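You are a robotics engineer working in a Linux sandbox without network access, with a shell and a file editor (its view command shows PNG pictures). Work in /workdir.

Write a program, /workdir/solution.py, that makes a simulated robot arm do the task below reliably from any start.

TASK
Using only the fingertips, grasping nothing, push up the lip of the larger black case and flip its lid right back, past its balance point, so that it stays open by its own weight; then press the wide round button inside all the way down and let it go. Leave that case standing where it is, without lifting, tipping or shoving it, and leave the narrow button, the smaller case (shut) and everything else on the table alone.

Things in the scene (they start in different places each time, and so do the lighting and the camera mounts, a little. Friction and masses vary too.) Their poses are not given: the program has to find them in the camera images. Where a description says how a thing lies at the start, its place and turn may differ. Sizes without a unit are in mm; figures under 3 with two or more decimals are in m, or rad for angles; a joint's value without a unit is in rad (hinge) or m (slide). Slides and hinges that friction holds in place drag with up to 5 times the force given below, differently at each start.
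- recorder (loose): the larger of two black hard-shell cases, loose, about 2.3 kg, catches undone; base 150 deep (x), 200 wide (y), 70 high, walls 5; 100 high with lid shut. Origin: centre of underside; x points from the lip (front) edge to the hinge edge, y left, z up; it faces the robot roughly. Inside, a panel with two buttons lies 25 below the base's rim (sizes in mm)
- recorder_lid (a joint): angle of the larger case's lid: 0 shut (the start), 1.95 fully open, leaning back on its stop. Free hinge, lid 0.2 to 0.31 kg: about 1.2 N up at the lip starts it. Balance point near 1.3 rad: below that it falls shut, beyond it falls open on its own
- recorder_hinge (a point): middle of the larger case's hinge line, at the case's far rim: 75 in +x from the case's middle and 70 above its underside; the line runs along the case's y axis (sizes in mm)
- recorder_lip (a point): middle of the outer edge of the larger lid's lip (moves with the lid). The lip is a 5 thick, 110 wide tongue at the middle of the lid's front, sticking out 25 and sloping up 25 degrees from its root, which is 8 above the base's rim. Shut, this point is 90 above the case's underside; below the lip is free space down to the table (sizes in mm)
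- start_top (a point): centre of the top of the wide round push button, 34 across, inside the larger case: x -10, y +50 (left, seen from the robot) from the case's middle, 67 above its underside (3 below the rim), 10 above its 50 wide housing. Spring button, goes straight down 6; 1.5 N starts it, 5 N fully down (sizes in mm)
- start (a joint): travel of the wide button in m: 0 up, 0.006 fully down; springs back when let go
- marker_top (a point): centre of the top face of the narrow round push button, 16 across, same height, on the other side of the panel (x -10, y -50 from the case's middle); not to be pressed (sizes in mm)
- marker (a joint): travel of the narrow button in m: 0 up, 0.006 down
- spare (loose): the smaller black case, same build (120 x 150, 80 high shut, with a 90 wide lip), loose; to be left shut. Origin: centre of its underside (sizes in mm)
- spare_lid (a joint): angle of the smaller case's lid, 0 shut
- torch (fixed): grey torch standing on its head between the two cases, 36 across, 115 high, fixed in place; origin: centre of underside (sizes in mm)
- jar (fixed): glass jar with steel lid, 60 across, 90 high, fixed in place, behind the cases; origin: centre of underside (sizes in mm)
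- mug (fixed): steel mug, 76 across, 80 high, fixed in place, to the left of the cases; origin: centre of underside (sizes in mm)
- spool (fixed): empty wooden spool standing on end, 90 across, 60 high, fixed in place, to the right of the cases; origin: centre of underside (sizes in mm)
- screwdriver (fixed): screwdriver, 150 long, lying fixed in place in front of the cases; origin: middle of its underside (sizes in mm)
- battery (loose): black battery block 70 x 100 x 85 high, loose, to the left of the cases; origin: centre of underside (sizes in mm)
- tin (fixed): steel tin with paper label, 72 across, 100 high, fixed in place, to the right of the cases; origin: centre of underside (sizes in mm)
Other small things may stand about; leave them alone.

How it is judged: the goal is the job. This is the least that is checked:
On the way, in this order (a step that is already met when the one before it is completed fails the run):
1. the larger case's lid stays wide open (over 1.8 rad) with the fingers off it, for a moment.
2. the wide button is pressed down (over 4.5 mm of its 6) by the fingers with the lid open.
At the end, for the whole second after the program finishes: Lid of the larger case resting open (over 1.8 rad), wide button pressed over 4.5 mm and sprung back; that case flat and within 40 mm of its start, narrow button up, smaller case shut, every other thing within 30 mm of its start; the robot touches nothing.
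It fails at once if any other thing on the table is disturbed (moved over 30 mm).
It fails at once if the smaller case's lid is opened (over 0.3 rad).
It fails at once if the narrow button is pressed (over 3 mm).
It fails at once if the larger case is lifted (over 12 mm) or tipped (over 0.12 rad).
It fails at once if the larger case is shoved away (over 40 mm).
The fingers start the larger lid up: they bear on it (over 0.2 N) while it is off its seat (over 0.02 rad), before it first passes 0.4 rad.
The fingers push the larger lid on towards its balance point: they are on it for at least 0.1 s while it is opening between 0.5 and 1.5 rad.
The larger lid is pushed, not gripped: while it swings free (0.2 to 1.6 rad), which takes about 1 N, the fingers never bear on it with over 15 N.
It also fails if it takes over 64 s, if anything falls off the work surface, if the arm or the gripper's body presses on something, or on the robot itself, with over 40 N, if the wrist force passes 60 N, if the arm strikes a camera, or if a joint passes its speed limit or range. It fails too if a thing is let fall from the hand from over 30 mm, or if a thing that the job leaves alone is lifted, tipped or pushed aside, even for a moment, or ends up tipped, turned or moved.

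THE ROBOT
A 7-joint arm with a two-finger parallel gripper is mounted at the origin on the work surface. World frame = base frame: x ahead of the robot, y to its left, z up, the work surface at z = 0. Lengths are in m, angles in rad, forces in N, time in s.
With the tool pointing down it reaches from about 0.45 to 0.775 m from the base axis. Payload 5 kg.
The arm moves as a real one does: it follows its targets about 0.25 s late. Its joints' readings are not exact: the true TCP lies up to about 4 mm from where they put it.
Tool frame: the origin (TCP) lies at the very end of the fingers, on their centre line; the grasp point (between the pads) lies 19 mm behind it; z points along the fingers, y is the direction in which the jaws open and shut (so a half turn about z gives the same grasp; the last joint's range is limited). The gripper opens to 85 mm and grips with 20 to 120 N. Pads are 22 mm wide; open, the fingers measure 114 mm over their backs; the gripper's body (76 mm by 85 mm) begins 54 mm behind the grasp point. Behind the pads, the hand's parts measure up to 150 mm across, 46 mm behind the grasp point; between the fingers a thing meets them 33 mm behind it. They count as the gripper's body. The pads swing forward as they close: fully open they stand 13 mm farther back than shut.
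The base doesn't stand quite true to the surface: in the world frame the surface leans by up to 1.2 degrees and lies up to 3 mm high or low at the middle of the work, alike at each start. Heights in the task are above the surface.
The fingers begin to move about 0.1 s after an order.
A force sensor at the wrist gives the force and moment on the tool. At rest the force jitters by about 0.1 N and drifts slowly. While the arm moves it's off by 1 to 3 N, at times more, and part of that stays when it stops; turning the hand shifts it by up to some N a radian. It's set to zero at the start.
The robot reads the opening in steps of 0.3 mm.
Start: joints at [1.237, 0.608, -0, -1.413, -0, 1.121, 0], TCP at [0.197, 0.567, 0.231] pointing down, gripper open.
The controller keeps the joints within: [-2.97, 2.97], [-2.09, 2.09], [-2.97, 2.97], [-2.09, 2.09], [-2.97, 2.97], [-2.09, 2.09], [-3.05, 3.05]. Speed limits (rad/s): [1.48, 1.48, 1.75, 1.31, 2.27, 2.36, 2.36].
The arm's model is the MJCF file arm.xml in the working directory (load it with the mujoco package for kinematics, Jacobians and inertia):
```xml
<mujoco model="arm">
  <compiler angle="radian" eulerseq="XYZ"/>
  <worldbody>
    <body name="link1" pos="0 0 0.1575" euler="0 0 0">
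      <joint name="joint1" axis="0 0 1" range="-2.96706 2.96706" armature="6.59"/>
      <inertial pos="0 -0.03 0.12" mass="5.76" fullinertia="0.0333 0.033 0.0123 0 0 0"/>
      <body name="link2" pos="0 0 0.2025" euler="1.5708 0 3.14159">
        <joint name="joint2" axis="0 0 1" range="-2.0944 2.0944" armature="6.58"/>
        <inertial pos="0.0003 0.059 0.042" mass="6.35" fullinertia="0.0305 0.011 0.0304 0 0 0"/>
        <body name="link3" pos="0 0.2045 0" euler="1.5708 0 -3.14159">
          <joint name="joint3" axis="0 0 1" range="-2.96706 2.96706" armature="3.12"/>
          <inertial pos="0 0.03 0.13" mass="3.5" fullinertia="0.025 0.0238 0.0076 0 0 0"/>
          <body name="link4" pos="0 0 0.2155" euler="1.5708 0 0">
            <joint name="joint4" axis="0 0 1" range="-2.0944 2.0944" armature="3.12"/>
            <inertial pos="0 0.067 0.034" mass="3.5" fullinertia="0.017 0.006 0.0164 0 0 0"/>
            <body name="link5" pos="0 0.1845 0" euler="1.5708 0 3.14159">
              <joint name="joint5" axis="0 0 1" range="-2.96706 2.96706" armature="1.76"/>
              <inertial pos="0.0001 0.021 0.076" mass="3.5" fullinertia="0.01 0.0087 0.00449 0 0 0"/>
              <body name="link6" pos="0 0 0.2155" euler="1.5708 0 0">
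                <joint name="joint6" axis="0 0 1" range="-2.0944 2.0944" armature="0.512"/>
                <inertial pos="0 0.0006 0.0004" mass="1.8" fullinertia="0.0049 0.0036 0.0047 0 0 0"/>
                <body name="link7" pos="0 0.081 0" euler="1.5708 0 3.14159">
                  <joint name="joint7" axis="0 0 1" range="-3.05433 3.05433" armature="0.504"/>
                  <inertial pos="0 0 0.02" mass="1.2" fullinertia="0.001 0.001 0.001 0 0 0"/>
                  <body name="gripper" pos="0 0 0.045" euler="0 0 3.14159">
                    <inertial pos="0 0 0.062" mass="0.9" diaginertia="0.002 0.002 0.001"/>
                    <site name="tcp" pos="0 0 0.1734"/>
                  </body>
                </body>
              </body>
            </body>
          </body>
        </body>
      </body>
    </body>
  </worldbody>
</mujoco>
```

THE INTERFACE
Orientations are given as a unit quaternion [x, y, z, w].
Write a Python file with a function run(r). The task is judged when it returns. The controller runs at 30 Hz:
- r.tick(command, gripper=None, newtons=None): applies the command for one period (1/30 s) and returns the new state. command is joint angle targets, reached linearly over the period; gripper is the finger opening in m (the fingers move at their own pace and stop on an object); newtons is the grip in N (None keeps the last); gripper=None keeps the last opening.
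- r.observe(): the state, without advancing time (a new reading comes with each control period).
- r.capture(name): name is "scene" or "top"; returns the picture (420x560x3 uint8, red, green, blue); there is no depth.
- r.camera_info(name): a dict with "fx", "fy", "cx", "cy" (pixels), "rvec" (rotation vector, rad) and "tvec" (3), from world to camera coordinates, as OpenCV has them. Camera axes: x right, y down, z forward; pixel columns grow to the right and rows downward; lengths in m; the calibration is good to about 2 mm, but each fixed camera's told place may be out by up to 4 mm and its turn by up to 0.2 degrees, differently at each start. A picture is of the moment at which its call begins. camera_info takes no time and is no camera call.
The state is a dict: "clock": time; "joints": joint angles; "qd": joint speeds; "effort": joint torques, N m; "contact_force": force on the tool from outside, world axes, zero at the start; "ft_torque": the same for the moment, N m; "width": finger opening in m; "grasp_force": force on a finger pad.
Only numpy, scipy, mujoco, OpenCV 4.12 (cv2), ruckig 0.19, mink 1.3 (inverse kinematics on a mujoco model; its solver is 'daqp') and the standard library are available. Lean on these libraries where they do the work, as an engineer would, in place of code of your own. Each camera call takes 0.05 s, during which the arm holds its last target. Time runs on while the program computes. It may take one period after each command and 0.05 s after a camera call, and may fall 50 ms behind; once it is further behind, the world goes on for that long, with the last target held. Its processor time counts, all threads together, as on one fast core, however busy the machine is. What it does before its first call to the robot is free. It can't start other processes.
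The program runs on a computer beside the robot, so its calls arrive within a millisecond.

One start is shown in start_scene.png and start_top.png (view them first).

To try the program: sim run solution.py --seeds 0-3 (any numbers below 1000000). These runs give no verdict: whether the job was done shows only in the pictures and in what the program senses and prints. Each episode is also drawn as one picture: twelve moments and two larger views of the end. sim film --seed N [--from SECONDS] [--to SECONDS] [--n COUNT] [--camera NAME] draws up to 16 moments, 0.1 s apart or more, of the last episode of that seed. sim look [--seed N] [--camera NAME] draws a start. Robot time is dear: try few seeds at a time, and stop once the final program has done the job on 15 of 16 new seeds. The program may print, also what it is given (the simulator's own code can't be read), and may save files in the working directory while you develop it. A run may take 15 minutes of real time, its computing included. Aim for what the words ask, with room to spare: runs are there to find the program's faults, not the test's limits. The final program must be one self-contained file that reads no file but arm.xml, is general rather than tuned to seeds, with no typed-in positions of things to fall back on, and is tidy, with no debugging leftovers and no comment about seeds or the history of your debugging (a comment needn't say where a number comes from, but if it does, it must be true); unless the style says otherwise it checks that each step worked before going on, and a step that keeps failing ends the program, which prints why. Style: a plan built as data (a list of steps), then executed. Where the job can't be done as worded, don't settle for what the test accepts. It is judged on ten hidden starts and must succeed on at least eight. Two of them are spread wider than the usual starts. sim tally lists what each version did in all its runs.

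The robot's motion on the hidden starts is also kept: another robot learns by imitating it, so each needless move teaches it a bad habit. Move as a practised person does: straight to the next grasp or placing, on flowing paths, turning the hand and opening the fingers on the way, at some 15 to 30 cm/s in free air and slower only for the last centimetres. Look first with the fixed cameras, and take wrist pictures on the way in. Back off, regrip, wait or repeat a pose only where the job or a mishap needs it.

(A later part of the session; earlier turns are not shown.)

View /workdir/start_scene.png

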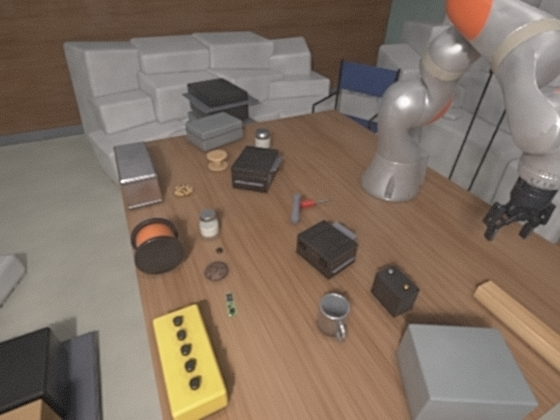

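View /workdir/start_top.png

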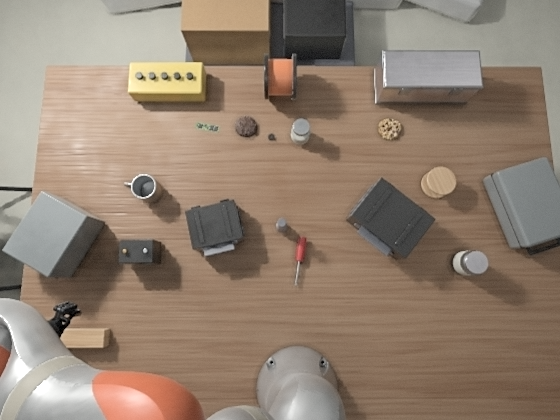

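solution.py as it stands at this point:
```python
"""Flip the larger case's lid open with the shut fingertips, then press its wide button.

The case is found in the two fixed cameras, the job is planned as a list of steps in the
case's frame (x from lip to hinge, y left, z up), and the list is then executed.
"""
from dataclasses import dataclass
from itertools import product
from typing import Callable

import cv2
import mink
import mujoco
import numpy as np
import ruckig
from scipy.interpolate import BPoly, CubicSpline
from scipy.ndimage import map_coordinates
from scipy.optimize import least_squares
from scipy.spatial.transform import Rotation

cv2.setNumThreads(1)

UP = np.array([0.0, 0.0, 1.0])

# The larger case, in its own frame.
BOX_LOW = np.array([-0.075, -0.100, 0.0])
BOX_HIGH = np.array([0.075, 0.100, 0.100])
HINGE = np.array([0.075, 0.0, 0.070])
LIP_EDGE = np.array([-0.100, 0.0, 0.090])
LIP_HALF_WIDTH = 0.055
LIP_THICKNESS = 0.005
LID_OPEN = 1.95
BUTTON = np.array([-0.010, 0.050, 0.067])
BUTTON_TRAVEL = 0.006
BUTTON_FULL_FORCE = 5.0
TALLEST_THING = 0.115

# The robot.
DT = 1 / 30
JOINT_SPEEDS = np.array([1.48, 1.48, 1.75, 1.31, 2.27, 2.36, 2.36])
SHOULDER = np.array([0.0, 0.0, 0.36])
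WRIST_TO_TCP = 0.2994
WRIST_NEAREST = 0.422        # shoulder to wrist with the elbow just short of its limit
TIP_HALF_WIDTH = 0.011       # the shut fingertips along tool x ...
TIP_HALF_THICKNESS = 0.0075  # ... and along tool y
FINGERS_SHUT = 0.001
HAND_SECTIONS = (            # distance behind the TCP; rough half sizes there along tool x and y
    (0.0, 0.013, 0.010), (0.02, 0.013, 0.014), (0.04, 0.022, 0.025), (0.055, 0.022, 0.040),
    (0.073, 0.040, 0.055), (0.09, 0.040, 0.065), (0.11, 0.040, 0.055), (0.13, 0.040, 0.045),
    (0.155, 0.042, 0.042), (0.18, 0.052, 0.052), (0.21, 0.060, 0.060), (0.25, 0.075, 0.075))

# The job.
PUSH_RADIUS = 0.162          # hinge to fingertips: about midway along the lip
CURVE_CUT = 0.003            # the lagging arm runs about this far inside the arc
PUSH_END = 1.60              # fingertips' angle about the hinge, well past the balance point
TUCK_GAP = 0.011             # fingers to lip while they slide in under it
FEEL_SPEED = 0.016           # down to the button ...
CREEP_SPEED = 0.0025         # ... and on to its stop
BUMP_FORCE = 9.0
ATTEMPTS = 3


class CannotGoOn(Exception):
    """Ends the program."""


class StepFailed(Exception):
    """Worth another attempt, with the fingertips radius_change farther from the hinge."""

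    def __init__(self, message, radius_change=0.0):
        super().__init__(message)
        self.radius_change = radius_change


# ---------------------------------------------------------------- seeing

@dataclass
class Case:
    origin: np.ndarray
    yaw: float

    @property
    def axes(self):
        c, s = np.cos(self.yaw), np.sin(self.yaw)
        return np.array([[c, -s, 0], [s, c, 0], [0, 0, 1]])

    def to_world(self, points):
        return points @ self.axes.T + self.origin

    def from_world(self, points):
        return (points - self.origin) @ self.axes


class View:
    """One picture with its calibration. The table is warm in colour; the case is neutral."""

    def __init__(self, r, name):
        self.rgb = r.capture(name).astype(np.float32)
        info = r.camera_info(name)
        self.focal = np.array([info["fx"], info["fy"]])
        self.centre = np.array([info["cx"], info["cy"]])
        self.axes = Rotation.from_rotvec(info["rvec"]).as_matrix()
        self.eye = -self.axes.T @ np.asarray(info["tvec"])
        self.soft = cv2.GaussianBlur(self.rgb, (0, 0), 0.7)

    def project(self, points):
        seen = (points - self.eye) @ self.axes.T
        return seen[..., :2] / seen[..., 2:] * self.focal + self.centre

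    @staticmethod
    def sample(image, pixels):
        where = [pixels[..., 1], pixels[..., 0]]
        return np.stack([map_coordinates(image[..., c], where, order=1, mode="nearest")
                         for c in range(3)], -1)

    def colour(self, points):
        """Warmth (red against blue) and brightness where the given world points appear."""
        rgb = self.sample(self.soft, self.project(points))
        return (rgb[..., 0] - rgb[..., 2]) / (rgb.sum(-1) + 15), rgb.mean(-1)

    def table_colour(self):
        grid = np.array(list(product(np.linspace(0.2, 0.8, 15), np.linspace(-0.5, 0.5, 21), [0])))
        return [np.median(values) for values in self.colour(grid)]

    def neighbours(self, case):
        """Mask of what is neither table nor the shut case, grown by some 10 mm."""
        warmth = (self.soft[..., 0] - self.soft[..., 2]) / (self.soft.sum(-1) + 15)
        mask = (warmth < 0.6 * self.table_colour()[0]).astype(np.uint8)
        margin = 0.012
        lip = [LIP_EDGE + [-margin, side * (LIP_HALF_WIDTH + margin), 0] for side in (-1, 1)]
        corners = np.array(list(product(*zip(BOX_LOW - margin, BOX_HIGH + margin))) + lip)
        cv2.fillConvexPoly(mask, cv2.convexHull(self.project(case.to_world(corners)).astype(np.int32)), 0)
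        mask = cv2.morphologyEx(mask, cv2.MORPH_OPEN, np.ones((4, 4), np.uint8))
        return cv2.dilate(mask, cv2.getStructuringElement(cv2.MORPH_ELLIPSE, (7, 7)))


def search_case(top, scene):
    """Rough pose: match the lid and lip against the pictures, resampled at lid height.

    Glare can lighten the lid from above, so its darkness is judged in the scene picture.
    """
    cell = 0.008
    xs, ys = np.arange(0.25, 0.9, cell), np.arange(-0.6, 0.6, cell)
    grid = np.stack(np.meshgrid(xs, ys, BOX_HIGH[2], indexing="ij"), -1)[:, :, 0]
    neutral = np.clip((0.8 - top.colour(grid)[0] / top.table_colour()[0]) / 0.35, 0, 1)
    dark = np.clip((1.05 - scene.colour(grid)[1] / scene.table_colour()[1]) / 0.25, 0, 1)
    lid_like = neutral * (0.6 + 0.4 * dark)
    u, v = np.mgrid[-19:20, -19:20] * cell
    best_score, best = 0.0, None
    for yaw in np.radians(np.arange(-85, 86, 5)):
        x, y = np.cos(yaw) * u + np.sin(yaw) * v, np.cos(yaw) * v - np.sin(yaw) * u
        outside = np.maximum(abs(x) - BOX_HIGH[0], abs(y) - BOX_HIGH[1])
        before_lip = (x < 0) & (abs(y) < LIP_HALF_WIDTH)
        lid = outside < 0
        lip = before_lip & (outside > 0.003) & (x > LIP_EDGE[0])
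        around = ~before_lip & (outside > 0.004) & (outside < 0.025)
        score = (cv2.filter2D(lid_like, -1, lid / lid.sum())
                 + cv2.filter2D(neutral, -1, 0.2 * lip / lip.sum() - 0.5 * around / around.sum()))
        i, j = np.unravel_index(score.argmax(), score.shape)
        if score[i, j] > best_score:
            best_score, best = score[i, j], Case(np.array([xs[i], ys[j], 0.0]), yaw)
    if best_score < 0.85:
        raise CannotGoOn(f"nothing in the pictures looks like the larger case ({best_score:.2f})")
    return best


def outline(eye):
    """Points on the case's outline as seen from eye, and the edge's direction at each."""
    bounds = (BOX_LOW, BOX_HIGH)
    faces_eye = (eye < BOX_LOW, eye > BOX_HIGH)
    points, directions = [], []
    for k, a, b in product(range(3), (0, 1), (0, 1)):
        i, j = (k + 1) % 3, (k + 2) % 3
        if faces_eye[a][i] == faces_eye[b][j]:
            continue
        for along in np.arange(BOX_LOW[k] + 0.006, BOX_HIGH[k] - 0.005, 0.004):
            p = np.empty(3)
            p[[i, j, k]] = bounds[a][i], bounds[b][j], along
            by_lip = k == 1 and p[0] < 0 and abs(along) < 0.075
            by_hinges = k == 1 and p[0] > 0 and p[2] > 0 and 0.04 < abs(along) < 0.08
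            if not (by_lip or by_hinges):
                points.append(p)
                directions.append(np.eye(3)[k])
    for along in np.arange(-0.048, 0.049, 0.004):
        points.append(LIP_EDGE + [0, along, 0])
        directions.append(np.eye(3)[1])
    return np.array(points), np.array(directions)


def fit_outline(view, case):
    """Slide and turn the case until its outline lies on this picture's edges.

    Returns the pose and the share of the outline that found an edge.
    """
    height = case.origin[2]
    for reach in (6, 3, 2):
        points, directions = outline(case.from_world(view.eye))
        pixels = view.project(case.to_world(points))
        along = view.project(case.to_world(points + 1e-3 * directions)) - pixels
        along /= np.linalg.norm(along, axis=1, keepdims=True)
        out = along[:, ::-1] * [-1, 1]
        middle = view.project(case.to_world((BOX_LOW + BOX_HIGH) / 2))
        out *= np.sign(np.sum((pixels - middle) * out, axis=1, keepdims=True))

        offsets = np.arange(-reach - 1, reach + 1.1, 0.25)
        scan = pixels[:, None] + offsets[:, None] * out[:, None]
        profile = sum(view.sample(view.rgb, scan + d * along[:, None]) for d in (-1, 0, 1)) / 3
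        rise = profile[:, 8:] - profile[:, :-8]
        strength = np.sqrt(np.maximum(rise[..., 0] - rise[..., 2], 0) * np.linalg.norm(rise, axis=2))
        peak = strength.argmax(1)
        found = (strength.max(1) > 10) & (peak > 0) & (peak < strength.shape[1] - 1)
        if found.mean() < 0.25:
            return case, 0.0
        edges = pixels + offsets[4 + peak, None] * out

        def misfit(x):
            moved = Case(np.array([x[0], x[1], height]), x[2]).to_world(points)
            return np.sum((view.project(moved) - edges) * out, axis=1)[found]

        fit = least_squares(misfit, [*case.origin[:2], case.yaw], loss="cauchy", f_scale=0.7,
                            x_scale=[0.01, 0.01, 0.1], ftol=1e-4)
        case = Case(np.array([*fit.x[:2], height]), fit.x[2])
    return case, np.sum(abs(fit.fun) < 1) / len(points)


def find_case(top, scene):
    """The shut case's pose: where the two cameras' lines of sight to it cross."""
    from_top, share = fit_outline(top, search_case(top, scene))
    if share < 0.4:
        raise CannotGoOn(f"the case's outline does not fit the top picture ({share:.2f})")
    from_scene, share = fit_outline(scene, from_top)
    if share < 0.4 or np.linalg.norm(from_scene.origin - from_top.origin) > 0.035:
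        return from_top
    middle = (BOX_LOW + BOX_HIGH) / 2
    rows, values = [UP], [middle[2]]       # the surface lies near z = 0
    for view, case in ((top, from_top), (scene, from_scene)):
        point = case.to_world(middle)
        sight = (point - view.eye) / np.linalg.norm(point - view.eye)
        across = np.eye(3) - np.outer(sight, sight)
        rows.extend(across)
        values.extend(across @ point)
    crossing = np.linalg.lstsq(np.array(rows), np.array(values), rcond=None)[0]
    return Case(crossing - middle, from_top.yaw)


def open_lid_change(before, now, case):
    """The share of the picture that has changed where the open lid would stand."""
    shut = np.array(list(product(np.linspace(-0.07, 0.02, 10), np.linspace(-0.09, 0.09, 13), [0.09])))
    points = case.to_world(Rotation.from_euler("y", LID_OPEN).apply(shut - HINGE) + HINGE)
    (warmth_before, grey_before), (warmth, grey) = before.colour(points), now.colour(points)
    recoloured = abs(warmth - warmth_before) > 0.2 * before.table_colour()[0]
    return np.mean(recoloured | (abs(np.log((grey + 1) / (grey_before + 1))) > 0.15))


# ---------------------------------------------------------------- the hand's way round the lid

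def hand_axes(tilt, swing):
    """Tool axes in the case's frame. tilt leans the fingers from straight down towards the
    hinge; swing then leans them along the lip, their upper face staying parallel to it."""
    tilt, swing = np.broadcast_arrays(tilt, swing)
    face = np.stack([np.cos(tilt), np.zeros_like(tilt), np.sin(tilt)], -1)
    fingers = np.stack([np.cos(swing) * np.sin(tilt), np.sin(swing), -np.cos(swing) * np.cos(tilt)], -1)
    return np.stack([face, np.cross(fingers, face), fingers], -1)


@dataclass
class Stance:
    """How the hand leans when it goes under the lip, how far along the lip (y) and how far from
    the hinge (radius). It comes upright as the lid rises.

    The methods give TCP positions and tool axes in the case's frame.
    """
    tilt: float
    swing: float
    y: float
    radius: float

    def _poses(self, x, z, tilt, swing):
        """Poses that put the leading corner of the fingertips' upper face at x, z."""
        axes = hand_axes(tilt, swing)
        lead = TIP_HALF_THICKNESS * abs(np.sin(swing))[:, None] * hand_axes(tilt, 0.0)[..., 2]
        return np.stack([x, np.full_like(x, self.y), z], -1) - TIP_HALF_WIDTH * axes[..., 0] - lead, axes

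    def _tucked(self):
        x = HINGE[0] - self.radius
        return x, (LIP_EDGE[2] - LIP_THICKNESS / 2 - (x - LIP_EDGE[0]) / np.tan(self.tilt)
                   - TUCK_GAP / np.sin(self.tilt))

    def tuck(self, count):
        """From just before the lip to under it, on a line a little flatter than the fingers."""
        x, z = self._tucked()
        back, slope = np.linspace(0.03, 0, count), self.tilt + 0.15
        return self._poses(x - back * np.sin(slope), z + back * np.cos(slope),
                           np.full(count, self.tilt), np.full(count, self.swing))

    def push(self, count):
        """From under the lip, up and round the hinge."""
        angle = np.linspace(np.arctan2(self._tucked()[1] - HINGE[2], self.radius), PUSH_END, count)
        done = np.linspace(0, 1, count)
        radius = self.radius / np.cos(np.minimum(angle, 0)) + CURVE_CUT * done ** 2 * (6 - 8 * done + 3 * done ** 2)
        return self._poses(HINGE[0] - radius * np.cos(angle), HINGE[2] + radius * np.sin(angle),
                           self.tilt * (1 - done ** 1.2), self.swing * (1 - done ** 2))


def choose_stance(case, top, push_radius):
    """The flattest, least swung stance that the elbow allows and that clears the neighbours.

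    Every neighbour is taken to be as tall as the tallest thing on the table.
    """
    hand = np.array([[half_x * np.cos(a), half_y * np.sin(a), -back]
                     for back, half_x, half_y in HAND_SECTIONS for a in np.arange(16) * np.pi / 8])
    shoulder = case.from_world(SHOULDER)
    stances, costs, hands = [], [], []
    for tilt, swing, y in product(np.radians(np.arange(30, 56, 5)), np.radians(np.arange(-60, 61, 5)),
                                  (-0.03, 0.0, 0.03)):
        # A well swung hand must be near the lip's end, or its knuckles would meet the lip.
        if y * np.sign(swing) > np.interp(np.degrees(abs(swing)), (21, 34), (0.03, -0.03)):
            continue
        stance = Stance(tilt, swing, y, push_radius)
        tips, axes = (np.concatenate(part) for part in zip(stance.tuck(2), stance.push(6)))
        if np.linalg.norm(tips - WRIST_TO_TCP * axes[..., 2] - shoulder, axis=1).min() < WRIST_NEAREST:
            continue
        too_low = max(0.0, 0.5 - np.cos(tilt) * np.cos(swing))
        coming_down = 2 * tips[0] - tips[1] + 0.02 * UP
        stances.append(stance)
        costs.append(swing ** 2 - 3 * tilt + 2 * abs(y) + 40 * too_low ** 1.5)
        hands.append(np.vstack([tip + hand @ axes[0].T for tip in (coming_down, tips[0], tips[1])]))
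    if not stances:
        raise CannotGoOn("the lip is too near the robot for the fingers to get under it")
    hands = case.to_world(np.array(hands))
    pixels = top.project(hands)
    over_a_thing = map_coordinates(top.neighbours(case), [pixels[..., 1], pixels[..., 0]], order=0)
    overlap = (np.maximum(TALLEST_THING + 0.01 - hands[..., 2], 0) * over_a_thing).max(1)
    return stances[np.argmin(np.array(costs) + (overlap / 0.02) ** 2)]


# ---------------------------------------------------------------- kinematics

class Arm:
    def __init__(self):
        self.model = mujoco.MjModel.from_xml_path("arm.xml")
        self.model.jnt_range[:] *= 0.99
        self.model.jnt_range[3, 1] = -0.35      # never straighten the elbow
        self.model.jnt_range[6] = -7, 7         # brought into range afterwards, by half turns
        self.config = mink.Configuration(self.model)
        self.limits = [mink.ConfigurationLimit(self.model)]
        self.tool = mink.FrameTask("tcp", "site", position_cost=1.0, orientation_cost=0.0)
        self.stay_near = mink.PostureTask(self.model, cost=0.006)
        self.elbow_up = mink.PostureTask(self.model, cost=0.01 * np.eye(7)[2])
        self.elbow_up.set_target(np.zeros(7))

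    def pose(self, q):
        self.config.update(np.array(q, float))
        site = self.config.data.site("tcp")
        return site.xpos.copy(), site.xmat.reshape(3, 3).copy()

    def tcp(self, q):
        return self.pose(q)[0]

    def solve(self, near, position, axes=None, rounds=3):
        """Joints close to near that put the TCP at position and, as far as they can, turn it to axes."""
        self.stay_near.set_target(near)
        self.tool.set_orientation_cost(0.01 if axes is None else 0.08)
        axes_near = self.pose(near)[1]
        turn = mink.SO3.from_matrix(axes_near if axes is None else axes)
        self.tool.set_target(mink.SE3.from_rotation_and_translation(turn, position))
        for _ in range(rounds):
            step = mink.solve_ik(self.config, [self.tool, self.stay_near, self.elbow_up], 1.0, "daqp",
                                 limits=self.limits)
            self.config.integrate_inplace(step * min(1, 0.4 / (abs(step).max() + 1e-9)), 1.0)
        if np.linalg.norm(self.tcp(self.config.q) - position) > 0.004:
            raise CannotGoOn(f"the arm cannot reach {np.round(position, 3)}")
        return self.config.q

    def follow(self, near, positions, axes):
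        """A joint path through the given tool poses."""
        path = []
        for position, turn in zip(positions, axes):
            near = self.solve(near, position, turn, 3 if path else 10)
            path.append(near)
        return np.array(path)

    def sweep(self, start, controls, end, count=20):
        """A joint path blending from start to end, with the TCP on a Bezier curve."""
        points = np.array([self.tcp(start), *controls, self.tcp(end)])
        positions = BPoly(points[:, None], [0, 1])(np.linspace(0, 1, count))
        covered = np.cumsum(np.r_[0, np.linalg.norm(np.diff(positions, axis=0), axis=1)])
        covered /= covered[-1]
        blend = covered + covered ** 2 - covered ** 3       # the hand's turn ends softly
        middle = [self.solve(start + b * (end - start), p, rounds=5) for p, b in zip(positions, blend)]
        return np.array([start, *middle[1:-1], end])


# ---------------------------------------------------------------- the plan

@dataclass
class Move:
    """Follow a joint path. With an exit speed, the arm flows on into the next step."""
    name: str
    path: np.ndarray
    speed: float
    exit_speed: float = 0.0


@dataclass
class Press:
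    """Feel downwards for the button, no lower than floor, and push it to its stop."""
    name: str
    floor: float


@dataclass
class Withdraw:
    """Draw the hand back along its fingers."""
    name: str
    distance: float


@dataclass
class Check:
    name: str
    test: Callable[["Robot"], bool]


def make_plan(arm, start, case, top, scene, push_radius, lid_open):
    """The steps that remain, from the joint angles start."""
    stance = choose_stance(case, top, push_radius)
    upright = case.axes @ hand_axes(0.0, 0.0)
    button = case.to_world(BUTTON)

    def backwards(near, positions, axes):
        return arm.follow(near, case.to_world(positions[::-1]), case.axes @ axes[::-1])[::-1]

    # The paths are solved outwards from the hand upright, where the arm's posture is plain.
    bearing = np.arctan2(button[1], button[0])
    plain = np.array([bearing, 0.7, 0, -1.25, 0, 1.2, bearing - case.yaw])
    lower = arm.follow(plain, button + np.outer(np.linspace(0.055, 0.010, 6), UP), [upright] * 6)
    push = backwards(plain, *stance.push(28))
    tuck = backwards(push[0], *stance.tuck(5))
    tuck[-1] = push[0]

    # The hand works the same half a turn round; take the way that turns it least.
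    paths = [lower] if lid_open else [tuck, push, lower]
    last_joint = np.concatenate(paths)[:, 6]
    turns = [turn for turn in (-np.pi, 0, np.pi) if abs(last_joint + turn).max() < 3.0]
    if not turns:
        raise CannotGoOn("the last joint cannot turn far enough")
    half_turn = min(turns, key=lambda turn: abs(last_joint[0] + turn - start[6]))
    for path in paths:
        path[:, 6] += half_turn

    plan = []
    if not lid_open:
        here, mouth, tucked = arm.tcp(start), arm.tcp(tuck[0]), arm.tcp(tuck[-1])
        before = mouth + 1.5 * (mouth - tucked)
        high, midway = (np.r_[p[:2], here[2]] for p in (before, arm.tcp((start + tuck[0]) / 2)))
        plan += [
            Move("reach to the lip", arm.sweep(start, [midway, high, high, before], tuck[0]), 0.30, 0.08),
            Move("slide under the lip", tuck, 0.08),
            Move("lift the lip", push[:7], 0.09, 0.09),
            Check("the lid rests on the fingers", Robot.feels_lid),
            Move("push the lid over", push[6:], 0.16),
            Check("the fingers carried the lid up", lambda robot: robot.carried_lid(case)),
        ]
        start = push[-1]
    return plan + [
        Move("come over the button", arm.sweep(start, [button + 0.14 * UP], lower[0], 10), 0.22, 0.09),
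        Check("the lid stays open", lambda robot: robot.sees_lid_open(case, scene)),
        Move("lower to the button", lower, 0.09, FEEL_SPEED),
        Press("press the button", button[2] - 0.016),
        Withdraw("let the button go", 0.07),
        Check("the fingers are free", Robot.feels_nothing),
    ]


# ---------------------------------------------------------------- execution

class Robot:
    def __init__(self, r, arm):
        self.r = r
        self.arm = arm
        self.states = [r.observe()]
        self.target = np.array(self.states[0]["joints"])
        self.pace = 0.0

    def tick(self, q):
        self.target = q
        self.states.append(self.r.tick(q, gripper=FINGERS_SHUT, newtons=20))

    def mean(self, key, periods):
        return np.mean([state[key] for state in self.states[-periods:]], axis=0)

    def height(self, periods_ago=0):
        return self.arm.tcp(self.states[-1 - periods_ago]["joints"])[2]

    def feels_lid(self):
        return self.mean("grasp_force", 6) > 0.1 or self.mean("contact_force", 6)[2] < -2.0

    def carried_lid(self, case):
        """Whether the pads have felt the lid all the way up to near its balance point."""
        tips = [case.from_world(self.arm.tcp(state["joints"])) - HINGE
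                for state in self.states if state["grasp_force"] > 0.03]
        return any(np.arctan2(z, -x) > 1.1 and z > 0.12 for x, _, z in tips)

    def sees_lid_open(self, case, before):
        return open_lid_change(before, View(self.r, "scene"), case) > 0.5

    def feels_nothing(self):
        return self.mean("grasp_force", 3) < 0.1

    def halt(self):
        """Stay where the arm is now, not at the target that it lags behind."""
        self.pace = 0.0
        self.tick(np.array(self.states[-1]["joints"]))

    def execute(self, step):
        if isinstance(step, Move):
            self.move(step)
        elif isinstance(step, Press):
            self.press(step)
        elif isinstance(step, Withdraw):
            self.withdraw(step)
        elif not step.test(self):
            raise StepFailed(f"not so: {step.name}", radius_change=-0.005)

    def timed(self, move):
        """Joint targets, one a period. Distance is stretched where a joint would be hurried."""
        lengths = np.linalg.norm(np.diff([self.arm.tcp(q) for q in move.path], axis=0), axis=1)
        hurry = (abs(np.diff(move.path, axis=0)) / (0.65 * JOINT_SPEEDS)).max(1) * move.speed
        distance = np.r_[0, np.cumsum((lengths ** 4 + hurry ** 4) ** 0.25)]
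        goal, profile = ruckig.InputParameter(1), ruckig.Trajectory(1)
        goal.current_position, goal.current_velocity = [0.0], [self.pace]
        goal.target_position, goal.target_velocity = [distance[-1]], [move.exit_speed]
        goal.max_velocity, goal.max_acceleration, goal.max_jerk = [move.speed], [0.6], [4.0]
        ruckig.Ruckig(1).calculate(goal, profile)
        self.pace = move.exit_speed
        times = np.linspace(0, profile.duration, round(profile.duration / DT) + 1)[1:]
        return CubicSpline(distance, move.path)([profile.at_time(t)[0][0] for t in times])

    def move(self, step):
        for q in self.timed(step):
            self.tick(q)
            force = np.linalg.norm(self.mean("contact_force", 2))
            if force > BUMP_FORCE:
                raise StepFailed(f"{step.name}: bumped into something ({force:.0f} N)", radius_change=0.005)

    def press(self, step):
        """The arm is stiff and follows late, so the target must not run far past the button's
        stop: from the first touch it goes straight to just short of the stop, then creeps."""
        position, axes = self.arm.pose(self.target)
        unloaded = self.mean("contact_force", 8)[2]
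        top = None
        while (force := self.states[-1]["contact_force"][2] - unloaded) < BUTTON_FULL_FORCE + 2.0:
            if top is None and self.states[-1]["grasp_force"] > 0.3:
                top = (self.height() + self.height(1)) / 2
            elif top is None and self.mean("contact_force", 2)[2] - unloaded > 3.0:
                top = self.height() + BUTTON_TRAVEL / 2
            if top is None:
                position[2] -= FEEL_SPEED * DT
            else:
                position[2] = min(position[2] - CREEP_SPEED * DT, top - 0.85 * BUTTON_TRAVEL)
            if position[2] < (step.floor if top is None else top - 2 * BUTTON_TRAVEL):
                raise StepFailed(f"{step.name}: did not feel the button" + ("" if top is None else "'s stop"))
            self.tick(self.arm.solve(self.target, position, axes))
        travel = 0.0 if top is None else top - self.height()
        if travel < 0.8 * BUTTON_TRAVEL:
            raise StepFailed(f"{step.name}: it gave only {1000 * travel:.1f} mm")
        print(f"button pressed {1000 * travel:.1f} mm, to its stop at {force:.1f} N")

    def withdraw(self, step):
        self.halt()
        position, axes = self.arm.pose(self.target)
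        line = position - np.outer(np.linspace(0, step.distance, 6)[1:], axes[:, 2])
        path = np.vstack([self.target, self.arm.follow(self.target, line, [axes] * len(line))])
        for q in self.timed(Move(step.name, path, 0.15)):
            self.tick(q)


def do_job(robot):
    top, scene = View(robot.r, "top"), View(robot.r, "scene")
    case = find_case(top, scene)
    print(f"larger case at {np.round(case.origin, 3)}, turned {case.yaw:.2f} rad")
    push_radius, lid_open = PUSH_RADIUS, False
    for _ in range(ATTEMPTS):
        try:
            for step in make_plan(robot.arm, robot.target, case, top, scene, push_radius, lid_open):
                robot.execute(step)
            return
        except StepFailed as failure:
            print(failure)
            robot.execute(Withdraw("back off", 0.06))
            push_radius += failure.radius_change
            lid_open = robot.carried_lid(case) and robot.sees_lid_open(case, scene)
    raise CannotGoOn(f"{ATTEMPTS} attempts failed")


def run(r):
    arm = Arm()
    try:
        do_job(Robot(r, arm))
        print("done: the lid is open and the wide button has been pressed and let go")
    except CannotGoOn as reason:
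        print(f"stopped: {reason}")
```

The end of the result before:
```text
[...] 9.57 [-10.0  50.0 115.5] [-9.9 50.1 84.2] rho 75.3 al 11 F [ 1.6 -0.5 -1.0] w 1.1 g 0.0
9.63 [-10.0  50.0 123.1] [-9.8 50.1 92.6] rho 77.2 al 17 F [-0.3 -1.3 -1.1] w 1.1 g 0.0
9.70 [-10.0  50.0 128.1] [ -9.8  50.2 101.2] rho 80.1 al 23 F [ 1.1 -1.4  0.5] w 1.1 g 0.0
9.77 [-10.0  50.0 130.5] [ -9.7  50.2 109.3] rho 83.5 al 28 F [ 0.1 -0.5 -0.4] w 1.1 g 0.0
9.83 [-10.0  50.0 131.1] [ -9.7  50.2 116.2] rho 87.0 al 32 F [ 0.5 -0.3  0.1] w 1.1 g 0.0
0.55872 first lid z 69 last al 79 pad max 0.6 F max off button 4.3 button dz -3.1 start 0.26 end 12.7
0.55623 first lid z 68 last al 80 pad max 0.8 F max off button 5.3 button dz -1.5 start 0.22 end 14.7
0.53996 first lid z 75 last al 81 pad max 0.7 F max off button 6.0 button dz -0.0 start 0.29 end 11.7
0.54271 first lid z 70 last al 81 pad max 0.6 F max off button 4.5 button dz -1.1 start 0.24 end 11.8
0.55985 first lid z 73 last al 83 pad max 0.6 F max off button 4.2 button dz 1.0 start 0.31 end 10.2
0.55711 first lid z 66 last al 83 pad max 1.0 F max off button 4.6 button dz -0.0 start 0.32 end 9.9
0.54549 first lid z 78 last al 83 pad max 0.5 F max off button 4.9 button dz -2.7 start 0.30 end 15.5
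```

```bash
cd /workdir; sed -i 's/^BUMP_FORCE = 9.0/BUMP_FORCE = 12.0            # well above the wrist sensor'"'"'s error while the arm moves/' solution.py; cat solution.py; python -m pyflakes solution.py 2>&1 | head; awk 'length>110' solution.py
```

```text
"""Flip the larger case's lid open with the shut fingertips, then press its wide button.

The case is found in the two fixed cameras, the job is planned as a list of steps in the
case's frame (x from lip to hinge, y left, z up), and the list is then executed.
"""
from dataclasses import dataclass
from itertools import product
from typing import Callable

import cv2
import mink
import mujoco
import numpy as np
import ruckig
from scipy.interpolate import BPoly, CubicSpline
from scipy.ndimage import map_coordinates
from scipy.optimize import least_squares
from scipy.spatial.transform import Rotation

cv2.setNumThreads(1)

UP = np.array([0.0, 0.0, 1.0])

# The larger case, in its own frame.
BOX_LOW = np.array([-0.075, -0.100, 0.0])
BOX_HIGH = np.array([0.075, 0.100, 0.100])
HINGE = np.array([0.075, 0.0, 0.070])
LIP_EDGE = np.array([-0.100, 0.0, 0.090])
LIP_HALF_WIDTH = 0.055
LIP_THICKNESS = 0.005
LID_OPEN = 1.95
BUTTON = np.array([-0.010, 0.050, 0.067])
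BUTTON_TRAVEL = 0.006
BUTTON_FULL_FORCE = 5.0
TALLEST_THING = 0.115

# The robot.
DT = 1 / 30
JOINT_SPEEDS = np.array([1.48, 1.48, 1.75, 1.31, 2.27, 2.36, 2.36])
SHOULDER = np.array([0.0, 0.0, 0.36])
WRIST_TO_TCP = 0.2994
WRIST_NEAREST = 0.422        # shoulder to wrist with the elbow just short of its limit
TIP_HALF_WIDTH = 0.011       # the shut fingertips along tool x ...
TIP_HALF_THICKNESS = 0.0075  # ... and along tool y
FINGERS_SHUT = 0.001
HAND_SECTIONS = (            # distance behind the TCP; rough half sizes there along tool x and y
    (0.0, 0.013, 0.010), (0.02, 0.013, 0.014), (0.04, 0.022, 0.025), (0.055, 0.022, 0.040),
    (0.073, 0.040, 0.055), (0.09, 0.040, 0.065), (0.11, 0.040, 0.055), (0.13, 0.040, 0.045),
    (0.155, 0.042, 0.042), (0.18, 0.052, 0.052), (0.21, 0.060, 0.060), (0.25, 0.075, 0.075))

# The job.
PUSH_RADIUS = 0.162          # hinge to fingertips: about midway along the lip
CURVE_CUT = 0.003            # the lagging arm runs about this far inside the arc
PUSH_END = 1.60              # fingertips' angle about the hinge, well past the balance point
TUCK_GAP = 0.011             # fingers to lip while they slide in under it
FEEL_SPEED = 0.016           # down to the button ...
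CREEP_SPEED = 0.0025         # ... and on to its stop
BUMP_FORCE = 12.0            # well above the wrist sensor's error while the arm moves
ATTEMPTS = 3


class CannotGoOn(Exception):
    """Ends the program."""


class StepFailed(Exception):
    """Worth another attempt, with the fingertips radius_change farther from the hinge."""

    def __init__(self, message, radius_change=0.0):
        super().__init__(message)
        self.radius_change = radius_change


# ---------------------------------------------------------------- seeing

@dataclass
class Case:
    origin: np.ndarray
    yaw: float

    @property
    def axes(self):
        c, s = np.cos(self.yaw), np.sin(self.yaw)
        return np.array([[c, -s, 0], [s, c, 0], [0, 0, 1]])

    def to_world(self, points):
        return points @ self.axes.T + self.origin

    def from_world(self, points):
        return (points - self.origin) @ self.axes


class View:
    """One picture with its calibration. The table is warm in colour; the case is neutral."""

    def __init__(self, r, name):
        self.rgb = r.capture(name).astype(np.float32)
        info = r.camera_info(name)
        self.focal = np.array([info["fx"], info["fy"]])
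        self.centre = np.array([info["cx"], info["cy"]])
        self.axes = Rotation.from_rotvec(info["rvec"]).as_matrix()
        self.eye = -self.axes.T @ np.asarray(info["tvec"])
        self.soft = cv2.GaussianBlur(self.rgb, (0, 0), 0.7)

    def project(self, points):
        seen = (points - self.eye) @ self.axes.T
        return seen[..., :2] / seen[..., 2:] * self.focal + self.centre

    @staticmethod
    def sample(image, pixels):
        where = [pixels[..., 1], pixels[..., 0]]
        return np.stack([map_coordinates(image[..., c], where, order=1, mode="nearest")
                         for c in range(3)], -1)

    def colour(self, points):
        """Warmth (red against blue) and brightness where the given world points appear."""
        rgb = self.sample(self.soft, self.project(points))
        return (rgb[..., 0] - rgb[..., 2]) / (rgb.sum(-1) + 15), rgb.mean(-1)

    def table_colour(self):
        grid = np.array(list(product(np.linspace(0.2, 0.8, 15), np.linspace(-0.5, 0.5, 21), [0])))
        return [np.median(values) for values in self.colour(grid)]

    def neighbours(self, case):
        """Mask of what is neither table nor the shut case, grown by some 10 mm."""
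        warmth = (self.soft[..., 0] - self.soft[..., 2]) / (self.soft.sum(-1) + 15)
        mask = (warmth < 0.6 * self.table_colour()[0]).astype(np.uint8)
        margin = 0.012
        lip = [LIP_EDGE + [-margin, side * (LIP_HALF_WIDTH + margin), 0] for side in (-1, 1)]
        corners = np.array(list(product(*zip(BOX_LOW - margin, BOX_HIGH + margin))) + lip)
        cv2.fillConvexPoly(mask, cv2.convexHull(self.project(case.to_world(corners)).astype(np.int32)), 0)
        mask = cv2.morphologyEx(mask, cv2.MORPH_OPEN, np.ones((4, 4), np.uint8))
        return cv2.dilate(mask, cv2.getStructuringElement(cv2.MORPH_ELLIPSE, (7, 7)))


def search_case(top, scene):
    """Rough pose: match the lid and lip against the pictures, resampled at lid height.

    Glare can lighten the lid from above, so its darkness is judged in the scene picture.
    """
    cell = 0.008
    xs, ys = np.arange(0.25, 0.9, cell), np.arange(-0.6, 0.6, cell)
    grid = np.stack(np.meshgrid(xs, ys, BOX_HIGH[2], indexing="ij"), -1)[:, :, 0]
    neutral = np.clip((0.8 - top.colour(grid)[0] / top.table_colour()[0]) / 0.35, 0, 1)
    dark = np.clip((1.05 - scene.colour(grid)[1] / scene.table_colour()[1]) / 0.25, 0, 1)
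    lid_like = neutral * (0.6 + 0.4 * dark)
    u, v = np.mgrid[-19:20, -19:20] * cell
    best_score, best = 0.0, None
    for yaw in np.radians(np.arange(-85, 86, 5)):
        x, y = np.cos(yaw) * u + np.sin(yaw) * v, np.cos(yaw) * v - np.sin(yaw) * u
        outside = np.maximum(abs(x) - BOX_HIGH[0], abs(y) - BOX_HIGH[1])
        before_lip = (x < 0) & (abs(y) < LIP_HALF_WIDTH)
        lid = outside < 0
        lip = before_lip & (outside > 0.003) & (x > LIP_EDGE[0])
        around = ~before_lip & (outside > 0.004) & (outside < 0.025)
        score = (cv2.filter2D(lid_like, -1, lid / lid.sum())
                 + cv2.filter2D(neutral, -1, 0.2 * lip / lip.sum() - 0.5 * around / around.sum()))
        i, j = np.unravel_index(score.argmax(), score.shape)
        if score[i, j] > best_score:
            best_score, best = score[i, j], Case(np.array([xs[i], ys[j], 0.0]), yaw)
    if best_score < 0.85:
        raise CannotGoOn(f"nothing in the pictures looks like the larger case ({best_score:.2f})")
    return best


def outline(eye):
    """Points on the case's outline as seen from eye, and the edge's direction at each."""
    bounds = (BOX_LOW, BOX_HIGH)
    faces_eye = (eye < BOX_LOW, eye > BOX_HIGH)
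    points, directions = [], []
    for k, a, b in product(range(3), (0, 1), (0, 1)):
        i, j = (k + 1) % 3, (k + 2) % 3
        if faces_eye[a][i] == faces_eye[b][j]:
            continue
        for along in np.arange(BOX_LOW[k] + 0.006, BOX_HIGH[k] - 0.005, 0.004):
            p = np.empty(3)
            p[[i, j, k]] = bounds[a][i], bounds[b][j], along
            by_lip = k == 1 and p[0] < 0 and abs(along) < 0.075
            by_hinges = k == 1 and p[0] > 0 and p[2] > 0 and 0.04 < abs(along) < 0.08
            if not (by_lip or by_hinges):
                points.append(p)
                directions.append(np.eye(3)[k])
    for along in np.arange(-0.048, 0.049, 0.004):
        points.append(LIP_EDGE + [0, along, 0])
        directions.append(np.eye(3)[1])
    return np.array(points), np.array(directions)


def fit_outline(view, case):
    """Slide and turn the case until its outline lies on this picture's edges.

    Returns the pose and the share of the outline that found an edge.
    """
    height = case.origin[2]
    for reach in (6, 3, 2):
        points, directions = outline(case.from_world(view.eye))
        pixels = view.project(case.to_world(points))
        along = view.project(case.to_world(points + 1e-3 * directions)) - pixels
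        along /= np.linalg.norm(along, axis=1, keepdims=True)
        out = along[:, ::-1] * [-1, 1]
        middle = view.project(case.to_world((BOX_LOW + BOX_HIGH) / 2))
        out *= np.sign(np.sum((pixels - middle) * out, axis=1, keepdims=True))

        offsets = np.arange(-reach - 1, reach + 1.1, 0.25)
        scan = pixels[:, None] + offsets[:, None] * out[:, None]
        profile = sum(view.sample(view.rgb, scan + d * along[:, None]) for d in (-1, 0, 1)) / 3
        rise = profile[:, 8:] - profile[:, :-8]
        strength = np.sqrt(np.maximum(rise[..., 0] - rise[..., 2], 0) * np.linalg.norm(rise, axis=2))
        peak = strength.argmax(1)
        found = (strength.max(1) > 10) & (peak > 0) & (peak < strength.shape[1] - 1)
        if found.mean() < 0.25:
            return case, 0.0
        edges = pixels + offsets[4 + peak, None] * out

        def misfit(x):
            moved = Case(np.array([x[0], x[1], height]), x[2]).to_world(points)
            return np.sum((view.project(moved) - edges) * out, axis=1)[found]

        fit = least_squares(misfit, [*case.origin[:2], case.yaw], loss="cauchy", f_scale=0.7,
                            x_scale=[0.01, 0.01, 0.1], ftol=1e-4)
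        case = Case(np.array([*fit.x[:2], height]), fit.x[2])
    return case, np.sum(abs(fit.fun) < 1) / len(points)


def find_case(top, scene):
    """The shut case's pose: where the two cameras' lines of sight to it cross."""
    from_top, share = fit_outline(top, search_case(top, scene))
    if share < 0.4:
        raise CannotGoOn(f"the case's outline does not fit the top picture ({share:.2f})")
    from_scene, share = fit_outline(scene, from_top)
    if share < 0.4 or np.linalg.norm(from_scene.origin - from_top.origin) > 0.035:
        return from_top
    middle = (BOX_LOW + BOX_HIGH) / 2
    rows, values = [UP], [middle[2]]       # the surface lies near z = 0
    for view, case in ((top, from_top), (scene, from_scene)):
        point = case.to_world(middle)
        sight = (point - view.eye) / np.linalg.norm(point - view.eye)
        across = np.eye(3) - np.outer(sight, sight)
        rows.extend(across)
        values.extend(across @ point)
    crossing = np.linalg.lstsq(np.array(rows), np.array(values), rcond=None)[0]
    return Case(crossing - middle, from_top.yaw)


def open_lid_change(before, now, case):
    """The share of the picture that has changed where the open lid would stand."""
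    shut = np.array(list(product(np.linspace(-0.07, 0.02, 10), np.linspace(-0.09, 0.09, 13), [0.09])))
    points = case.to_world(Rotation.from_euler("y", LID_OPEN).apply(shut - HINGE) + HINGE)
    (warmth_before, grey_before), (warmth, grey) = before.colour(points), now.colour(points)
    recoloured = abs(warmth - warmth_before) > 0.2 * before.table_colour()[0]
    return np.mean(recoloured | (abs(np.log((grey + 1) / (grey_before + 1))) > 0.15))


# ---------------------------------------------------------------- the hand's way round the lid

def hand_axes(tilt, swing):
    """Tool axes in the case's frame. tilt leans the fingers from straight down towards the
    hinge; swing then leans them along the lip, their upper face staying parallel to it."""
    tilt, swing = np.broadcast_arrays(tilt, swing)
    face = np.stack([np.cos(tilt), np.zeros_like(tilt), np.sin(tilt)], -1)
    fingers = np.stack([np.cos(swing) * np.sin(tilt), np.sin(swing), -np.cos(swing) * np.cos(tilt)], -1)
    return np.stack([face, np.cross(fingers, face), fingers], -1)


@dataclass
class Stance:
    """How the hand leans when it goes under the lip, how far along the lip (y) and how far from
    the hinge (radius). It comes upright as the lid rises.

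    The methods give TCP positions and tool axes in the case's frame.
    """
    tilt: float
    swing: float
    y: float
    radius: float

    def _poses(self, x, z, tilt, swing):
        """Poses that put the leading corner of the fingertips' upper face at x, z."""
        axes = hand_axes(tilt, swing)
        lead = TIP_HALF_THICKNESS * abs(np.sin(swing))[:, None] * hand_axes(tilt, 0.0)[..., 2]
        return np.stack([x, np.full_like(x, self.y), z], -1) - TIP_HALF_WIDTH * axes[..., 0] - lead, axes

    def _tucked(self):
        x = HINGE[0] - self.radius
        return x, (LIP_EDGE[2] - LIP_THICKNESS / 2 - (x - LIP_EDGE[0]) / np.tan(self.tilt)
                   - TUCK_GAP / np.sin(self.tilt))

    def tuck(self, count):
        """From just before the lip to under it, on a line a little flatter than the fingers."""
        x, z = self._tucked()
        back, slope = np.linspace(0.03, 0, count), self.tilt + 0.15
        return self._poses(x - back * np.sin(slope), z + back * np.cos(slope),
                           np.full(count, self.tilt), np.full(count, self.swing))

    def push(self, count):
        """From under the lip, up and round the hinge."""
        angle = np.linspace(np.arctan2(self._tucked()[1] - HINGE[2], self.radius), PUSH_END, count)
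        done = np.linspace(0, 1, count)
        radius = self.radius / np.cos(np.minimum(angle, 0)) + CURVE_CUT * done ** 2 * (6 - 8 * done + 3 * done ** 2)
        return self._poses(HINGE[0] - radius * np.cos(angle), HINGE[2] + radius * np.sin(angle),
                           self.tilt * (1 - done ** 1.2), self.swing * (1 - done ** 2))


def choose_stance(case, top, push_radius):
    """The flattest, least swung stance that the elbow allows and that clears the neighbours.

    Every neighbour is taken to be as tall as the tallest thing on the table.
    """
    hand = np.array([[half_x * np.cos(a), half_y * np.sin(a), -back]
                     for back, half_x, half_y in HAND_SECTIONS for a in np.arange(16) * np.pi / 8])
    shoulder = case.from_world(SHOULDER)
    stances, costs, hands = [], [], []
    for tilt, swing, y in product(np.radians(np.arange(30, 56, 5)), np.radians(np.arange(-60, 61, 5)),
                                  (-0.03, 0.0, 0.03)):
        # A well swung hand must be near the lip's end, or its knuckles would meet the lip.
        if y * np.sign(swing) > np.interp(np.degrees(abs(swing)), (21, 34), (0.03, -0.03)):
            continue
        stance = Stance(tilt, swing, y, push_radius)
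        tips, axes = (np.concatenate(part) for part in zip(stance.tuck(2), stance.push(6)))
        if np.linalg.norm(tips - WRIST_TO_TCP * axes[..., 2] - shoulder, axis=1).min() < WRIST_NEAREST:
            continue
        too_low = max(0.0, 0.5 - np.cos(tilt) * np.cos(swing))
        coming_down = 2 * tips[0] - tips[1] + 0.02 * UP
        stances.append(stance)
        costs.append(swing ** 2 - 3 * tilt + 2 * abs(y) + 40 * too_low ** 1.5)
        hands.append(np.vstack([tip + hand @ axes[0].T for tip in (coming_down, tips[0], tips[1])]))
    if not stances:
        raise CannotGoOn("the lip is too near the robot for the fingers to get under it")
    hands = case.to_world(np.array(hands))
    pixels = top.project(hands)
    over_a_thing = map_coordinates(top.neighbours(case), [pixels[..., 1], pixels[..., 0]], order=0)
    overlap = (np.maximum(TALLEST_THING + 0.01 - hands[..., 2], 0) * over_a_thing).max(1)
    return stances[np.argmin(np.array(costs) + (overlap / 0.02) ** 2)]


# ---------------------------------------------------------------- kinematics

class Arm:
    def __init__(self):
        self.model = mujoco.MjModel.from_xml_path("arm.xml")
        self.model.jnt_range[:] *= 0.99
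        self.model.jnt_range[3, 1] = -0.35      # never straighten the elbow
        self.model.jnt_range[6] = -7, 7         # brought into range afterwards, by half turns
        self.config = mink.Configuration(self.model)
        self.limits = [mink.ConfigurationLimit(self.model)]
        self.tool = mink.FrameTask("tcp", "site", position_cost=1.0, orientation_cost=0.0)
        self.stay_near = mink.PostureTask(self.model, cost=0.006)
        self.elbow_up = mink.PostureTask(self.model, cost=0.01 * np.eye(7)[2])
        self.elbow_up.set_target(np.zeros(7))

    def pose(self, q):
        self.config.update(np.array(q, float))
        site = self.config.data.site("tcp")
        return site.xpos.copy(), site.xmat.reshape(3, 3).copy()

    def tcp(self, q):
        return self.pose(q)[0]

    def solve(self, near, position, axes=None, rounds=3):
        """Joints close to near that put the TCP at position and, as far as they can, turn it to axes."""
        self.stay_near.set_target(near)
        self.tool.set_orientation_cost(0.01 if axes is None else 0.08)
        axes_near = self.pose(near)[1]
        turn = mink.SO3.from_matrix(axes_near if axes is None else axes)
        self.tool.set_target(mink.SE3.from_rotation_and_translation(turn, position))
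        for _ in range(rounds):
            step = mink.solve_ik(self.config, [self.tool, self.stay_near, self.elbow_up], 1.0, "daqp",
                                 limits=self.limits)
            self.config.integrate_inplace(step * min(1, 0.4 / (abs(step).max() + 1e-9)), 1.0)
        if np.linalg.norm(self.tcp(self.config.q) - position) > 0.004:
            raise CannotGoOn(f"the arm cannot reach {np.round(position, 3)}")
        return self.config.q

    def follow(self, near, positions, axes):
        """A joint path through the given tool poses."""
        path = []
        for position, turn in zip(positions, axes):
            near = self.solve(near, position, turn, 3 if path else 10)
            path.append(near)
        return np.array(path)

    def sweep(self, start, controls, end, count=20):
        """A joint path blending from start to end, with the TCP on a Bezier curve."""
        points = np.array([self.tcp(start), *controls, self.tcp(end)])
        positions = BPoly(points[:, None], [0, 1])(np.linspace(0, 1, count))
        covered = np.cumsum(np.r_[0, np.linalg.norm(np.diff(positions, axis=0), axis=1)])
        covered /= covered[-1]
        blend = covered + covered ** 2 - covered ** 3       # the hand's turn ends softly
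        middle = [self.solve(start + b * (end - start), p, rounds=5) for p, b in zip(positions, blend)]
        return np.array([start, *middle[1:-1], end])


# ---------------------------------------------------------------- the plan

@dataclass
class Move:
    """Follow a joint path. With an exit speed, the arm flows on into the next step."""
    name: str
    path: np.ndarray
    speed: float
    exit_speed: float = 0.0


@dataclass
class Press:
    """Feel downwards for the button, no lower than floor, and push it to its stop."""
    name: str
    floor: float


@dataclass
class Withdraw:
    """Draw the hand back along its fingers."""
    name: str
    distance: float


@dataclass
class Check:
    name: str
    test: Callable[["Robot"], bool]


def make_plan(arm, start, case, top, scene, push_radius, lid_open):
    """The steps that remain, from the joint angles start."""
    stance = choose_stance(case, top, push_radius)
    upright = case.axes @ hand_axes(0.0, 0.0)
    button = case.to_world(BUTTON)

    def backwards(near, positions, axes):
        return arm.follow(near, case.to_world(positions[::-1]), case.axes @ axes[::-1])[::-1]

    # The paths are solved outwards from the hand upright, where the arm's posture is plain.
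    bearing = np.arctan2(button[1], button[0])
    plain = np.array([bearing, 0.7, 0, -1.25, 0, 1.2, bearing - case.yaw])
    lower = arm.follow(plain, button + np.outer(np.linspace(0.055, 0.010, 6), UP), [upright] * 6)
    push = backwards(plain, *stance.push(28))
    tuck = backwards(push[0], *stance.tuck(5))
    tuck[-1] = push[0]

    # The hand works the same half a turn round; take the way that turns it least.
    paths = [lower] if lid_open else [tuck, push, lower]
    last_joint = np.concatenate(paths)[:, 6]
    turns = [turn for turn in (-np.pi, 0, np.pi) if abs(last_joint + turn).max() < 3.0]
    if not turns:
        raise CannotGoOn("the last joint cannot turn far enough")
    half_turn = min(turns, key=lambda turn: abs(last_joint[0] + turn - start[6]))
    for path in paths:
        path[:, 6] += half_turn

    plan = []
    if not lid_open:
        here, mouth, tucked = arm.tcp(start), arm.tcp(tuck[0]), arm.tcp(tuck[-1])
        before = mouth + 1.5 * (mouth - tucked)
        high, midway = (np.r_[p[:2], here[2]] for p in (before, arm.tcp((start + tuck[0]) / 2)))
        plan += [
            Move("reach to the lip", arm.sweep(start, [midway, high, high, before], tuck[0]), 0.30, 0.08),
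            Move("slide under the lip", tuck, 0.08),
            Move("lift the lip", push[:7], 0.09, 0.09),
            Check("the lid rests on the fingers", Robot.feels_lid),
            Move("push the lid over", push[6:], 0.16),
            Check("the fingers carried the lid up", lambda robot: robot.carried_lid(case)),
        ]
        start = push[-1]
    return plan + [
        Move("come over the button", arm.sweep(start, [button + 0.14 * UP], lower[0], 10), 0.22, 0.09),
        Check("the lid stays open", lambda robot: robot.sees_lid_open(case, scene)),
        Move("lower to the button", lower, 0.09, FEEL_SPEED),
        Press("press the button", button[2] - 0.016),
        Withdraw("let the button go", 0.07),
        Check("the fingers are free", Robot.feels_nothing),
    ]


# ---------------------------------------------------------------- execution

class Robot:
    def __init__(self, r, arm):
        self.r = r
        self.arm = arm
        self.states = [r.observe()]
        self.target = np.array(self.states[0]["joints"])
        self.pace = 0.0

    def tick(self, q):
        self.target = q
        self.states.append(self.r.tick(q, gripper=FINGERS_SHUT, newtons=20))

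    def mean(self, key, periods):
        return np.mean([state[key] for state in self.states[-periods:]], axis=0)

    def height(self, periods_ago=0):
        return self.arm.tcp(self.states[-1 - periods_ago]["joints"])[2]

    def feels_lid(self):
        return self.mean("grasp_force", 6) > 0.1 or self.mean("contact_force", 6)[2] < -2.0

    def carried_lid(self, case):
        """Whether the pads have felt the lid all the way up to near its balance point."""
        tips = [case.from_world(self.arm.tcp(state["joints"])) - HINGE
                for state in self.states if state["grasp_force"] > 0.03]
        return any(np.arctan2(z, -x) > 1.1 and z > 0.12 for x, _, z in tips)

    def sees_lid_open(self, case, before):
        return open_lid_change(before, View(self.r, "scene"), case) > 0.5

    def feels_nothing(self):
        return self.mean("grasp_force", 3) < 0.1

    def halt(self):
        """Stay where the arm is now, not at the target that it lags behind."""
        self.pace = 0.0
        self.tick(np.array(self.states[-1]["joints"]))

    def execute(self, step):
        if isinstance(step, Move):
            self.move(step)
        elif isinstance(step, Press):
            self.press(step)
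        elif isinstance(step, Withdraw):
            self.withdraw(step)
        elif not step.test(self):
            raise StepFailed(f"not so: {step.name}", radius_change=-0.005)

    def timed(self, move):
        """Joint targets, one a period. Distance is stretched where a joint would be hurried."""
        lengths = np.linalg.norm(np.diff([self.arm.tcp(q) for q in move.path], axis=0), axis=1)
        hurry = (abs(np.diff(move.path, axis=0)) / (0.65 * JOINT_SPEEDS)).max(1) * move.speed
        distance = np.r_[0, np.cumsum((lengths ** 4 + hurry ** 4) ** 0.25)]
        goal, profile = ruckig.InputParameter(1), ruckig.Trajectory(1)
        goal.current_position, goal.current_velocity = [0.0], [self.pace]
        goal.target_position, goal.target_velocity = [distance[-1]], [move.exit_speed]
        goal.max_velocity, goal.max_acceleration, goal.max_jerk = [move.speed], [0.6], [4.0]
        ruckig.Ruckig(1).calculate(goal, profile)
        self.pace = move.exit_speed
        times = np.linspace(0, profile.duration, round(profile.duration / DT) + 1)[1:]
        return CubicSpline(distance, move.path)([profile.at_time(t)[0][0] for t in times])

    def move(self, step):
        for q in self.timed(step):
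            self.tick(q)
            force = np.linalg.norm(self.mean("contact_force", 2))
            if force > BUMP_FORCE:
                raise StepFailed(f"{step.name}: bumped into something ({force:.0f} N)", radius_change=0.005)

    def press(self, step):
        """The arm is stiff and follows late, so the target must not run far past the button's
        stop: from the first touch it goes straight to just short of the stop, then creeps."""
        position, axes = self.arm.pose(self.target)
        unloaded = self.mean("contact_force", 8)[2]
        top = None
        while (force := self.states[-1]["contact_force"][2] - unloaded) < BUTTON_FULL_FORCE + 2.0:
            if top is None and self.states[-1]["grasp_force"] > 0.3:
                top = (self.height() + self.height(1)) / 2
            elif top is None and self.mean("contact_force", 2)[2] - unloaded > 3.0:
                top = self.height() + BUTTON_TRAVEL / 2
            if top is None:
                position[2] -= FEEL_SPEED * DT
            else:
                position[2] = min(position[2] - CREEP_SPEED * DT, top - 0.85 * BUTTON_TRAVEL)
            if position[2] < (step.floor if top is None else top - 2 * BUTTON_TRAVEL):
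                raise StepFailed(f"{step.name}: did not feel the button" + ("" if top is None else "'s stop"))
            self.tick(self.arm.solve(self.target, position, axes))
        travel = 0.0 if top is None else top - self.height()
        if travel < 0.8 * BUTTON_TRAVEL:
            raise StepFailed(f"{step.name}: it gave only {1000 * travel:.1f} mm")
        print(f"button pressed {1000 * travel:.1f} mm, to its stop at {force:.1f} N")

    def withdraw(self, step):
        self.halt()
        position, axes = self.arm.pose(self.target)
        line = position - np.outer(np.linspace(0, step.distance, 6)[1:], axes[:, 2])
        path = np.vstack([self.target, self.arm.follow(self.target, line, [axes] * len(line))])
        for q in self.timed(Move(step.name, path, 0.15)):
            self.tick(q)


def do_job(robot):
    top, scene = View(robot.r, "top"), View(robot.r, "scene")
    case = find_case(top, scene)
    print(f"larger case at {np.round(case.origin, 3)}, turned {case.yaw:.2f} rad")
    push_radius, lid_open = PUSH_RADIUS, False
    for _ in range(ATTEMPTS):
        try:
            for step in make_plan(robot.arm, robot.target, case, top, scene, push_radius, lid_open):
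                robot.execute(step)
            return
        except StepFailed as failure:
            print(failure)
            robot.execute(Withdraw("back off", 0.06))
            push_radius += failure.radius_change
            lid_open = robot.carried_lid(case) and robot.sees_lid_open(case, scene)
    raise CannotGoOn(f"{ATTEMPTS} attempts failed")


def run(r):
    arm = Arm()
    try:
        do_job(Robot(r, arm))
        print("done: the lid is open and the wide button has been pressed and let go")
    except CannotGoOn as reason:
        print(f"stopped: {reason}")
        radius = self.radius / np.cos(np.minimum(angle, 0)) + CURVE_CUT * done ** 2 * (6 - 8 * done + 3 * done ** 2)
```

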